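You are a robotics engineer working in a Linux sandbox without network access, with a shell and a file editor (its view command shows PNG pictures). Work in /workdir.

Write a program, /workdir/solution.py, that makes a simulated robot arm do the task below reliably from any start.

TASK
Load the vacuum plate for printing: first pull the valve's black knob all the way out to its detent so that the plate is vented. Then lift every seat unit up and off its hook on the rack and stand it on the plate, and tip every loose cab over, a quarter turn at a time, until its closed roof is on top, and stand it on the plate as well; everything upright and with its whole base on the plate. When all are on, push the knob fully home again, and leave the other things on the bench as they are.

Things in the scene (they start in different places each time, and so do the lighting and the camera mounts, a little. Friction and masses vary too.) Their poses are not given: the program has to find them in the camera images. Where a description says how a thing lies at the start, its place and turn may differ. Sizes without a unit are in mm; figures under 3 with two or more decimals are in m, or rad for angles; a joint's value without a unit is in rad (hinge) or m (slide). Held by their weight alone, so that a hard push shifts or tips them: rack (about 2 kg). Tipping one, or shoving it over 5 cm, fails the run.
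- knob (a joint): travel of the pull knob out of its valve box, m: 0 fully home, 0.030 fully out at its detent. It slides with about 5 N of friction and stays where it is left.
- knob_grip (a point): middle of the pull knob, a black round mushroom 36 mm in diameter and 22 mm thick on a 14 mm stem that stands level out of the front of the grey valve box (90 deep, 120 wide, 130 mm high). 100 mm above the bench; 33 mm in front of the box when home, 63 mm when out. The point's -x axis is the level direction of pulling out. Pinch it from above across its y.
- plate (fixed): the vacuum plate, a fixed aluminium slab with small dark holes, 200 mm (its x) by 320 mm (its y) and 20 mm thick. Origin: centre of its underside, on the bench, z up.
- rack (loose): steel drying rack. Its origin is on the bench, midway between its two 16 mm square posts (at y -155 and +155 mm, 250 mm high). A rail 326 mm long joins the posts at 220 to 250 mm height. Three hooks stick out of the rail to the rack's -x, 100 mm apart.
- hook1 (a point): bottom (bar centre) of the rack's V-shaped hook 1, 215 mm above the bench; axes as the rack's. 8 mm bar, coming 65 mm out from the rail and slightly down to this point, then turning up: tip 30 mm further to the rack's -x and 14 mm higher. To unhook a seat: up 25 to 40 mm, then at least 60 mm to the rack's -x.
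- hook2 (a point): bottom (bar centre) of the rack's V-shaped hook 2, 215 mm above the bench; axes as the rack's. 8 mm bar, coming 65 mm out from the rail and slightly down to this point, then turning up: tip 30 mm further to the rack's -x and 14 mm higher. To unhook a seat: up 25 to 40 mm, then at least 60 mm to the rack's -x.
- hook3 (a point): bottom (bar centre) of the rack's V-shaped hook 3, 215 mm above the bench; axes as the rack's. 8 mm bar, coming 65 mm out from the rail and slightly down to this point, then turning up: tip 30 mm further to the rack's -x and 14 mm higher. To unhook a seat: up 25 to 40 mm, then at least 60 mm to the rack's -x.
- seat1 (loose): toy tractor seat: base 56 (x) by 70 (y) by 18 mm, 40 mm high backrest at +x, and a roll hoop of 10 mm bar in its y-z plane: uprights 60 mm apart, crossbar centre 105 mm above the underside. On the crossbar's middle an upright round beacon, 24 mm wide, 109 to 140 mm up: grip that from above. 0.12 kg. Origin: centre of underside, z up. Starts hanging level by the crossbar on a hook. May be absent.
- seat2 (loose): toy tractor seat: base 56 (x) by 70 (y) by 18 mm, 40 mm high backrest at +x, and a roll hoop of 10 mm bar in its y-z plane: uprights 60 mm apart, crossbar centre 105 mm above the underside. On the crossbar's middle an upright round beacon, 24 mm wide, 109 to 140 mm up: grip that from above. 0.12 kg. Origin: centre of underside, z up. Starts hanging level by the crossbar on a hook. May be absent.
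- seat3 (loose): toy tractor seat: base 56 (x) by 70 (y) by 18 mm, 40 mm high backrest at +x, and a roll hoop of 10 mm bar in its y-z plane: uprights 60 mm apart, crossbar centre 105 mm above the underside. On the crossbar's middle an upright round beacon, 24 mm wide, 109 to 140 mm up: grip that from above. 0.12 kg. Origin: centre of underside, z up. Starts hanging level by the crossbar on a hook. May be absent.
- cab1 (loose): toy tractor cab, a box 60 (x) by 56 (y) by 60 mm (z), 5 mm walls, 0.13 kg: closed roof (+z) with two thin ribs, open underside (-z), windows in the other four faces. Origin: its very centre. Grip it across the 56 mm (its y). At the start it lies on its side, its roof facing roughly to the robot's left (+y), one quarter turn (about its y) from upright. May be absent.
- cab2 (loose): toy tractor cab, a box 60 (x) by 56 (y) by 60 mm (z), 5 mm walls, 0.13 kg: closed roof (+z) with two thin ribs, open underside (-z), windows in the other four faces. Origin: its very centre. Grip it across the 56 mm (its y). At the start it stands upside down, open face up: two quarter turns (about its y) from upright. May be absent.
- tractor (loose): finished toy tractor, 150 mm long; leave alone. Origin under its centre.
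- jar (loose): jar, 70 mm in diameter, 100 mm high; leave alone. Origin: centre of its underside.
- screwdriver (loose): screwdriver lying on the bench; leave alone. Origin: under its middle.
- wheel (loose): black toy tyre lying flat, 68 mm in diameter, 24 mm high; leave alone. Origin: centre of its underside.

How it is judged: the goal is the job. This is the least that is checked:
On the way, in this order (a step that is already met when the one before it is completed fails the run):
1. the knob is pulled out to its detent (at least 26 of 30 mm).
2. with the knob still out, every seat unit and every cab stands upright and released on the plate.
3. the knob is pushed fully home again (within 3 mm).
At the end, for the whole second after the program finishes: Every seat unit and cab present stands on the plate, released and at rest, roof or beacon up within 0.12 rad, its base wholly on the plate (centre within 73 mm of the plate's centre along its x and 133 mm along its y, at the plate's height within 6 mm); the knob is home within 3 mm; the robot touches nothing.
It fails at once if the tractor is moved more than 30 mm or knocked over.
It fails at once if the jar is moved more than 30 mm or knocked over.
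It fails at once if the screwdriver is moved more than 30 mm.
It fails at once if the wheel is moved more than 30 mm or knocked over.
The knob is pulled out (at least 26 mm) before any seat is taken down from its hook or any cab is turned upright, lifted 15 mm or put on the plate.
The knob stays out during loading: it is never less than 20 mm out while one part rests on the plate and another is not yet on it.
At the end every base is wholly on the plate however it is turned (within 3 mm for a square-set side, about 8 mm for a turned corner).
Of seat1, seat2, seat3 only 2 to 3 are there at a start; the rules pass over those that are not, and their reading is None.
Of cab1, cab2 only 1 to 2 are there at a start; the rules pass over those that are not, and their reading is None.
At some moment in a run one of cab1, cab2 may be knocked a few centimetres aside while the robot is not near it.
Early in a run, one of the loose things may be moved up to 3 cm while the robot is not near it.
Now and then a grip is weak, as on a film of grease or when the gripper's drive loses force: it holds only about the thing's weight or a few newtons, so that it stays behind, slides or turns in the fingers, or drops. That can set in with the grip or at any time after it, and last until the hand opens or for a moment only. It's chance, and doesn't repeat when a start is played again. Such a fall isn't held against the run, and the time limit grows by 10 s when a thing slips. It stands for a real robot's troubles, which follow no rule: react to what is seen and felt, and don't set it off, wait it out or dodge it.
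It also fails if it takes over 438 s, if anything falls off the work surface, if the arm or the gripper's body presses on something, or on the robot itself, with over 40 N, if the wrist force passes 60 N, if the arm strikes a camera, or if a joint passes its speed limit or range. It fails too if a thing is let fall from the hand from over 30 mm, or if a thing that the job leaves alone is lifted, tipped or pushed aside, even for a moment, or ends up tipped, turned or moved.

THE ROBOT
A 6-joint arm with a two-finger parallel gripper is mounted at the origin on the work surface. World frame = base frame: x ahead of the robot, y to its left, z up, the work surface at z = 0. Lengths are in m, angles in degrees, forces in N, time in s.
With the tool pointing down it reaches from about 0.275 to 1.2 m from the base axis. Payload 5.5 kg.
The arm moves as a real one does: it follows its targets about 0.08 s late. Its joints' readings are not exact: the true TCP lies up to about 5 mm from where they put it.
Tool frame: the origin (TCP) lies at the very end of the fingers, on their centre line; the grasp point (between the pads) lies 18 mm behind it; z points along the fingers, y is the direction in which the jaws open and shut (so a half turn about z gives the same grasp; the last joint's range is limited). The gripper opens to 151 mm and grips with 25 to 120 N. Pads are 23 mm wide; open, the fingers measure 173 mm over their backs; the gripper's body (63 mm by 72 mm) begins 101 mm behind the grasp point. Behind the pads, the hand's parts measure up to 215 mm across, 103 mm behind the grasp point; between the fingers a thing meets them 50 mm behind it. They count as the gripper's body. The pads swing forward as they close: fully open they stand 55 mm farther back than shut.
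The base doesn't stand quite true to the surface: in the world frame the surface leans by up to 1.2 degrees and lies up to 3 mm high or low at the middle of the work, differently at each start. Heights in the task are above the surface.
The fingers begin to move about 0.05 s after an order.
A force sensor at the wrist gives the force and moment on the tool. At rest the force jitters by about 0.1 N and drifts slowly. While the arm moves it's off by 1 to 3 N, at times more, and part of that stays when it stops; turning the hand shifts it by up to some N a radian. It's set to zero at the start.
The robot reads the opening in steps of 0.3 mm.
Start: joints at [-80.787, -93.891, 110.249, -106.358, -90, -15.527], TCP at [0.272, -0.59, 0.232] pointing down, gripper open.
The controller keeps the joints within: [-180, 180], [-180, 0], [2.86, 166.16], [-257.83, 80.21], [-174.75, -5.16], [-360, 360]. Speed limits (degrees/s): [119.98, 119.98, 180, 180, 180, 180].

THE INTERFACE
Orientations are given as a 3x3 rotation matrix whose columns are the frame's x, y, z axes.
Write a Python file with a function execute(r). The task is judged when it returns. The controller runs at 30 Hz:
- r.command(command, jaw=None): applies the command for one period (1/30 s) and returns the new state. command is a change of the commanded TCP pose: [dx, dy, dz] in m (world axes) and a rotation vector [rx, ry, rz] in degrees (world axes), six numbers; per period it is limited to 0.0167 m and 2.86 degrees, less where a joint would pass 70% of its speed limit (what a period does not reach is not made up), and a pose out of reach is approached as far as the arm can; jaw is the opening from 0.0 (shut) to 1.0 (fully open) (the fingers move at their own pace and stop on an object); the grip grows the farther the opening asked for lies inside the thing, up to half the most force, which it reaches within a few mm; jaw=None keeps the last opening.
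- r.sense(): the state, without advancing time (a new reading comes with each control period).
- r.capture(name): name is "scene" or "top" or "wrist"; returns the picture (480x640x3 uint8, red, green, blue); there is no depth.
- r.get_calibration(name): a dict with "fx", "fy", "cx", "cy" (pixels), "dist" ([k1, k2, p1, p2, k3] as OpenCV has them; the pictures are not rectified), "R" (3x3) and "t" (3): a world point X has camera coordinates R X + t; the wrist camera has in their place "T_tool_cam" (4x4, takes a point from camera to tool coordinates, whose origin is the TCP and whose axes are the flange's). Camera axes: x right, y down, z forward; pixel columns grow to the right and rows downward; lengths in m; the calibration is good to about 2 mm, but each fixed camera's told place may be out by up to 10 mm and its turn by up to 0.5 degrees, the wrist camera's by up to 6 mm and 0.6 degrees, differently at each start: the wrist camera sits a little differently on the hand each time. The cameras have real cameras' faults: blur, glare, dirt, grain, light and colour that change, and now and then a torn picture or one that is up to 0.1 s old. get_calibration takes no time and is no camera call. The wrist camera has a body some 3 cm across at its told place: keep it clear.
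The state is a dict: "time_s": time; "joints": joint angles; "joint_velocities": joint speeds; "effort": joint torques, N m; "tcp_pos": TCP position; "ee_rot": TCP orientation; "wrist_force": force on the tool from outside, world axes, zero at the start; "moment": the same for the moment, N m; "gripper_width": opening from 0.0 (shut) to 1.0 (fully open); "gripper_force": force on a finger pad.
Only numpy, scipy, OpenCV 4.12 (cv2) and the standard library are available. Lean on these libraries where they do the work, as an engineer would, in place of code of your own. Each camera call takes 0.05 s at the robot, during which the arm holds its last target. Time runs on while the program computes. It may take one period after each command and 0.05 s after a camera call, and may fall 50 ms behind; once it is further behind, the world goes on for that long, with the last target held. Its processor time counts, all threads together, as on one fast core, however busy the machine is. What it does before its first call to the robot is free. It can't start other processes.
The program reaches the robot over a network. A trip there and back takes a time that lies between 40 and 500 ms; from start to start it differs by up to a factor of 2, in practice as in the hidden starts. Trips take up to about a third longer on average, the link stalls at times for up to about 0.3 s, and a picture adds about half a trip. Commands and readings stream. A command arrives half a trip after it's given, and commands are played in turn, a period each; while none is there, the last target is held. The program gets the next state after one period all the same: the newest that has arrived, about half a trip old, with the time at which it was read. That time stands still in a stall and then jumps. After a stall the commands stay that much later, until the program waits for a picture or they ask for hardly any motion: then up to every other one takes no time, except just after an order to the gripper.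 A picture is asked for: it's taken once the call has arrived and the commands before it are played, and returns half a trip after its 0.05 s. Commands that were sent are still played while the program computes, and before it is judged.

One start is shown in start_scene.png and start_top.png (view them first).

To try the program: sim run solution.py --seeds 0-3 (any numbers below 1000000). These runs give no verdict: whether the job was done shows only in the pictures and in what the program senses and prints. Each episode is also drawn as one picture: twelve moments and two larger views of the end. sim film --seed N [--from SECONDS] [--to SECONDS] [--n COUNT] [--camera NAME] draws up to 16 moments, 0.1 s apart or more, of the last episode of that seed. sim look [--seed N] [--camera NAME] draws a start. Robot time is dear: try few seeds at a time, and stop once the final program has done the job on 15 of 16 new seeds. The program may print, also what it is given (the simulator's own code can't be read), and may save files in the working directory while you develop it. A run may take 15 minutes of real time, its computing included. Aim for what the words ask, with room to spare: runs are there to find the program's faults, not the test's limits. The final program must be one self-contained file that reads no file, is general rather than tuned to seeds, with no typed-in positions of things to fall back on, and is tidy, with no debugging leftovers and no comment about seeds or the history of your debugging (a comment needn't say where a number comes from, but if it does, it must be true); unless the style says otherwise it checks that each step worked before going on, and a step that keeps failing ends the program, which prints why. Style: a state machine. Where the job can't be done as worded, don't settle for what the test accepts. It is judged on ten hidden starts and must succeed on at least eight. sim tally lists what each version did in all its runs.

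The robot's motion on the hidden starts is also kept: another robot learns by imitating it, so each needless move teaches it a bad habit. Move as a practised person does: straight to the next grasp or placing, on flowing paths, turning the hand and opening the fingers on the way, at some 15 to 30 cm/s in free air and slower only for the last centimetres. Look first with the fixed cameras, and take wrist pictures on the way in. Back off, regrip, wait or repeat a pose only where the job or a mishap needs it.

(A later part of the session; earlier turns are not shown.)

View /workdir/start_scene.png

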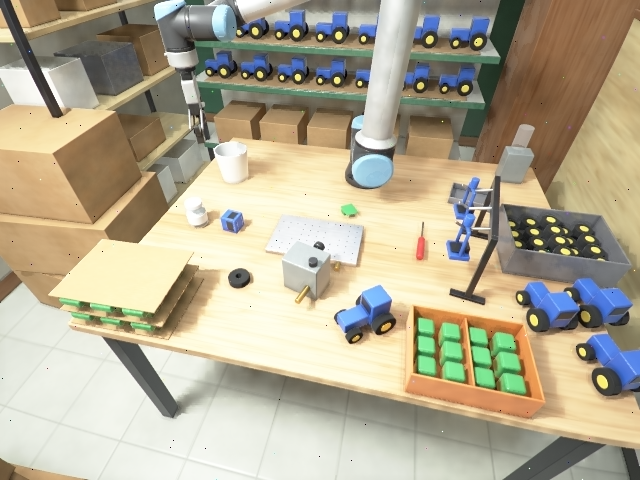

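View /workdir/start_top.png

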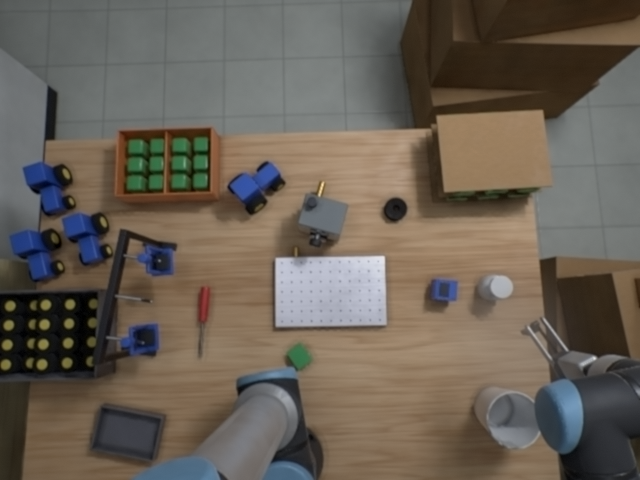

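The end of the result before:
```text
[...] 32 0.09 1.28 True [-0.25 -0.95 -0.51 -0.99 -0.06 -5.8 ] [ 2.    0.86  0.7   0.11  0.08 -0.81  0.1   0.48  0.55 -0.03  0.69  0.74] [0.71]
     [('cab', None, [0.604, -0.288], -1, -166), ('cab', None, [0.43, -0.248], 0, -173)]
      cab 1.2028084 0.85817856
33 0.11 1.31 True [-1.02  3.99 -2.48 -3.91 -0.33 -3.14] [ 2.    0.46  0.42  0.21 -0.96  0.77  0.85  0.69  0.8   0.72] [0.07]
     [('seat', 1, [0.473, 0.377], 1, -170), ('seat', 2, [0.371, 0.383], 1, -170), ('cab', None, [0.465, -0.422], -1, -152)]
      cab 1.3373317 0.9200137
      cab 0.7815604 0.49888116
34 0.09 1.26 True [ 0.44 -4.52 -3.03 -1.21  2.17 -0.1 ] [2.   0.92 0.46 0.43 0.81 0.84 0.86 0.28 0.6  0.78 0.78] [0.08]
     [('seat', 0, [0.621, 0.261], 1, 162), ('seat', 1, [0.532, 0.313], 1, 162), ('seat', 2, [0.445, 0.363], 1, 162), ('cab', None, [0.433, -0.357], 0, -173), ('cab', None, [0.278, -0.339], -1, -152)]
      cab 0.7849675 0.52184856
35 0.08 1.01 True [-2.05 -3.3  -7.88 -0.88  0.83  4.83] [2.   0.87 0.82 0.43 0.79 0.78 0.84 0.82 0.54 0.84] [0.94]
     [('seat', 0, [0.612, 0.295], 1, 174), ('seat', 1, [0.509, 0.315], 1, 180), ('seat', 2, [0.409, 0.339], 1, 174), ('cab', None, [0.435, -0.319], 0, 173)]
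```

View /workdir/d/z.png

View /workdir/d/z3.png

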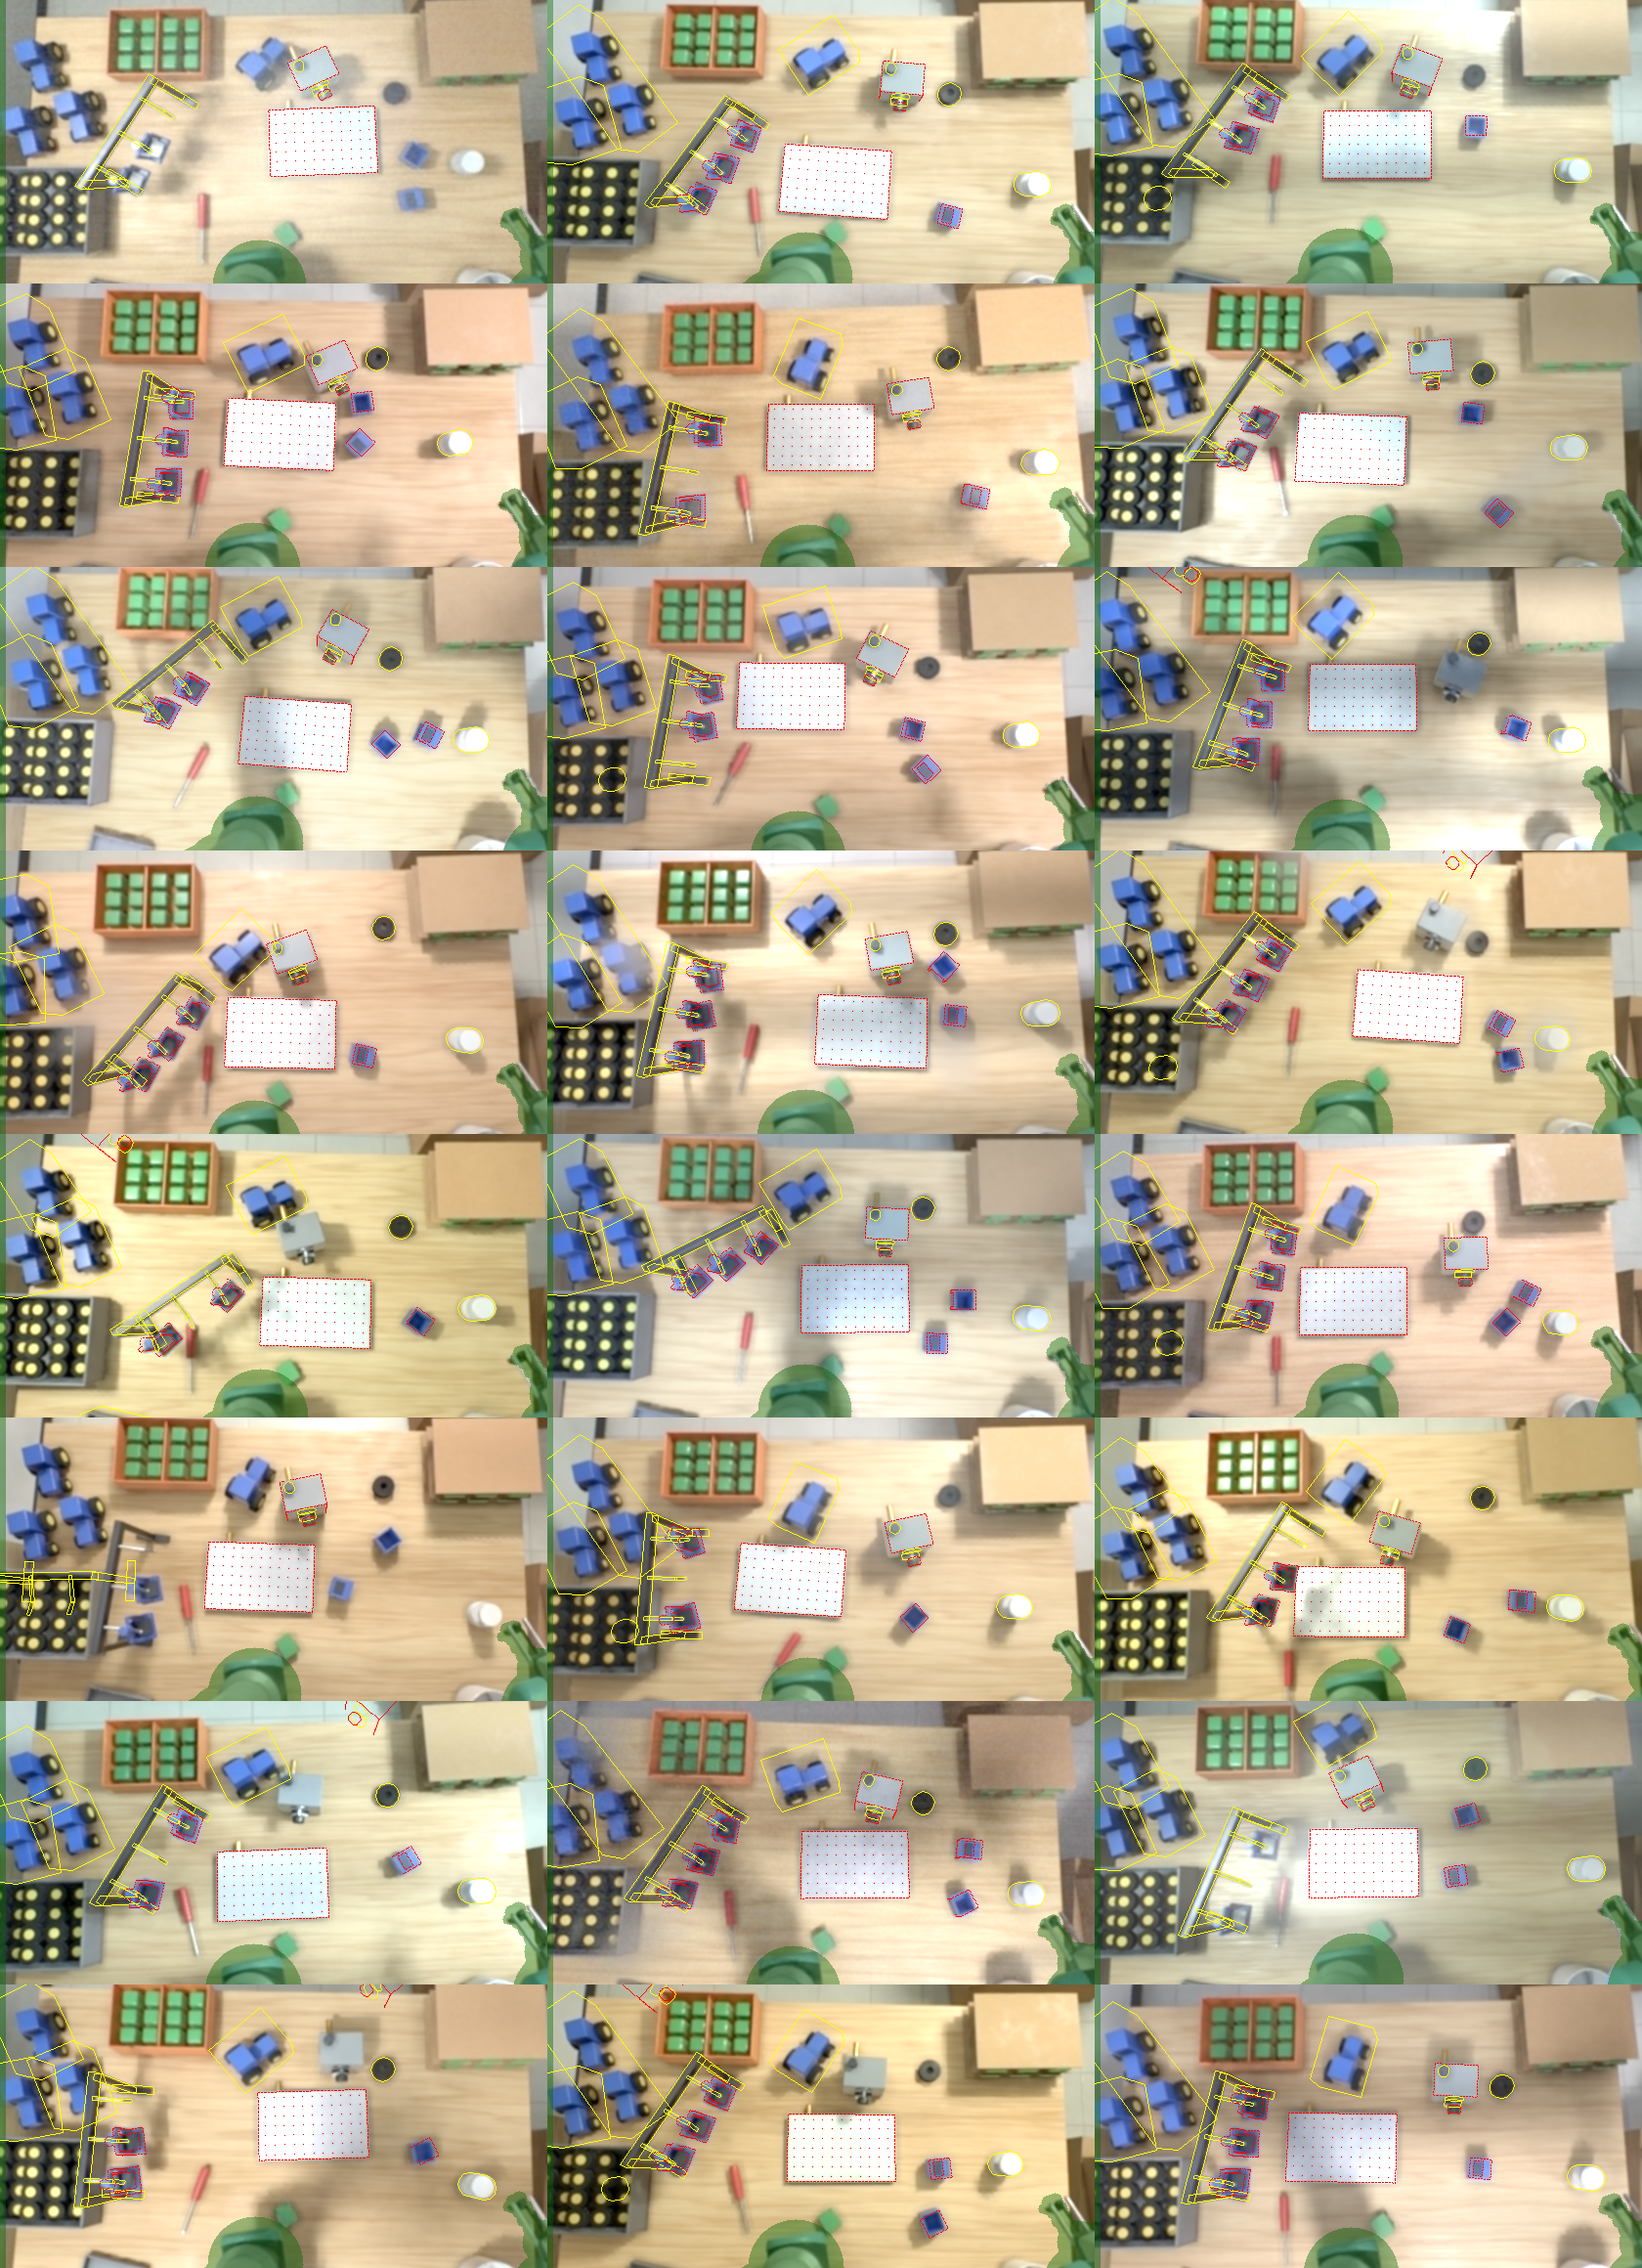

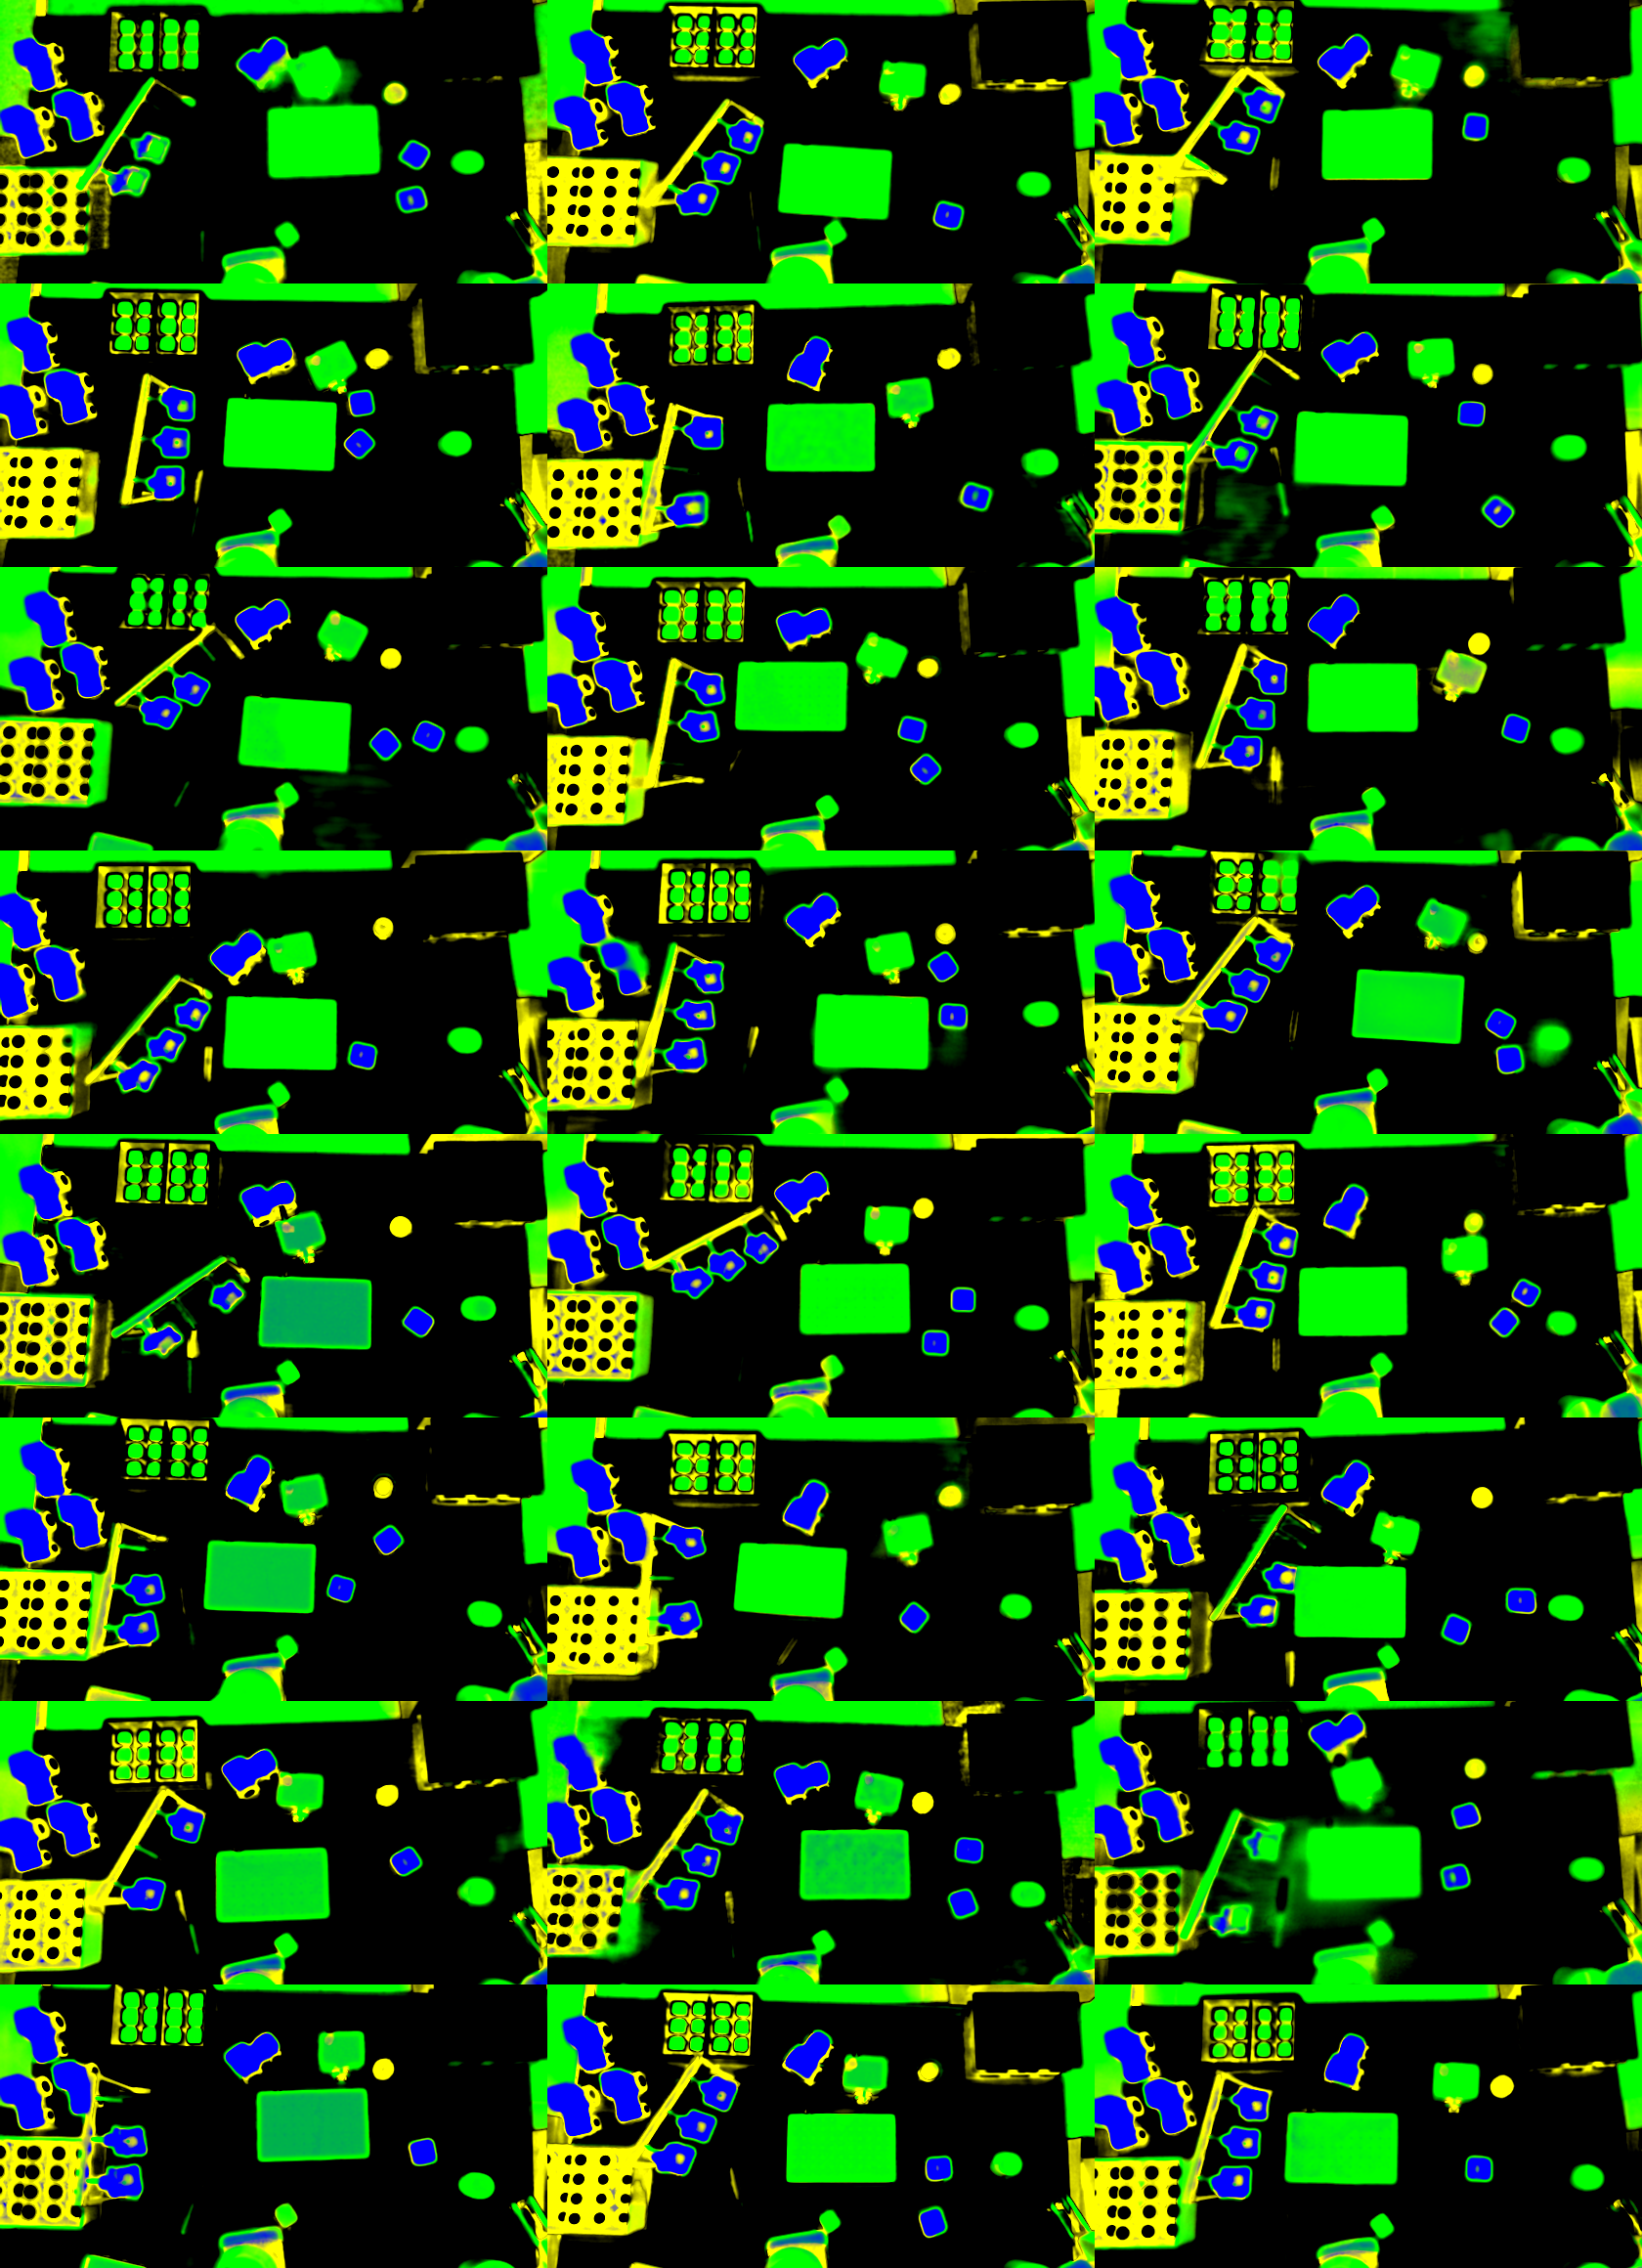

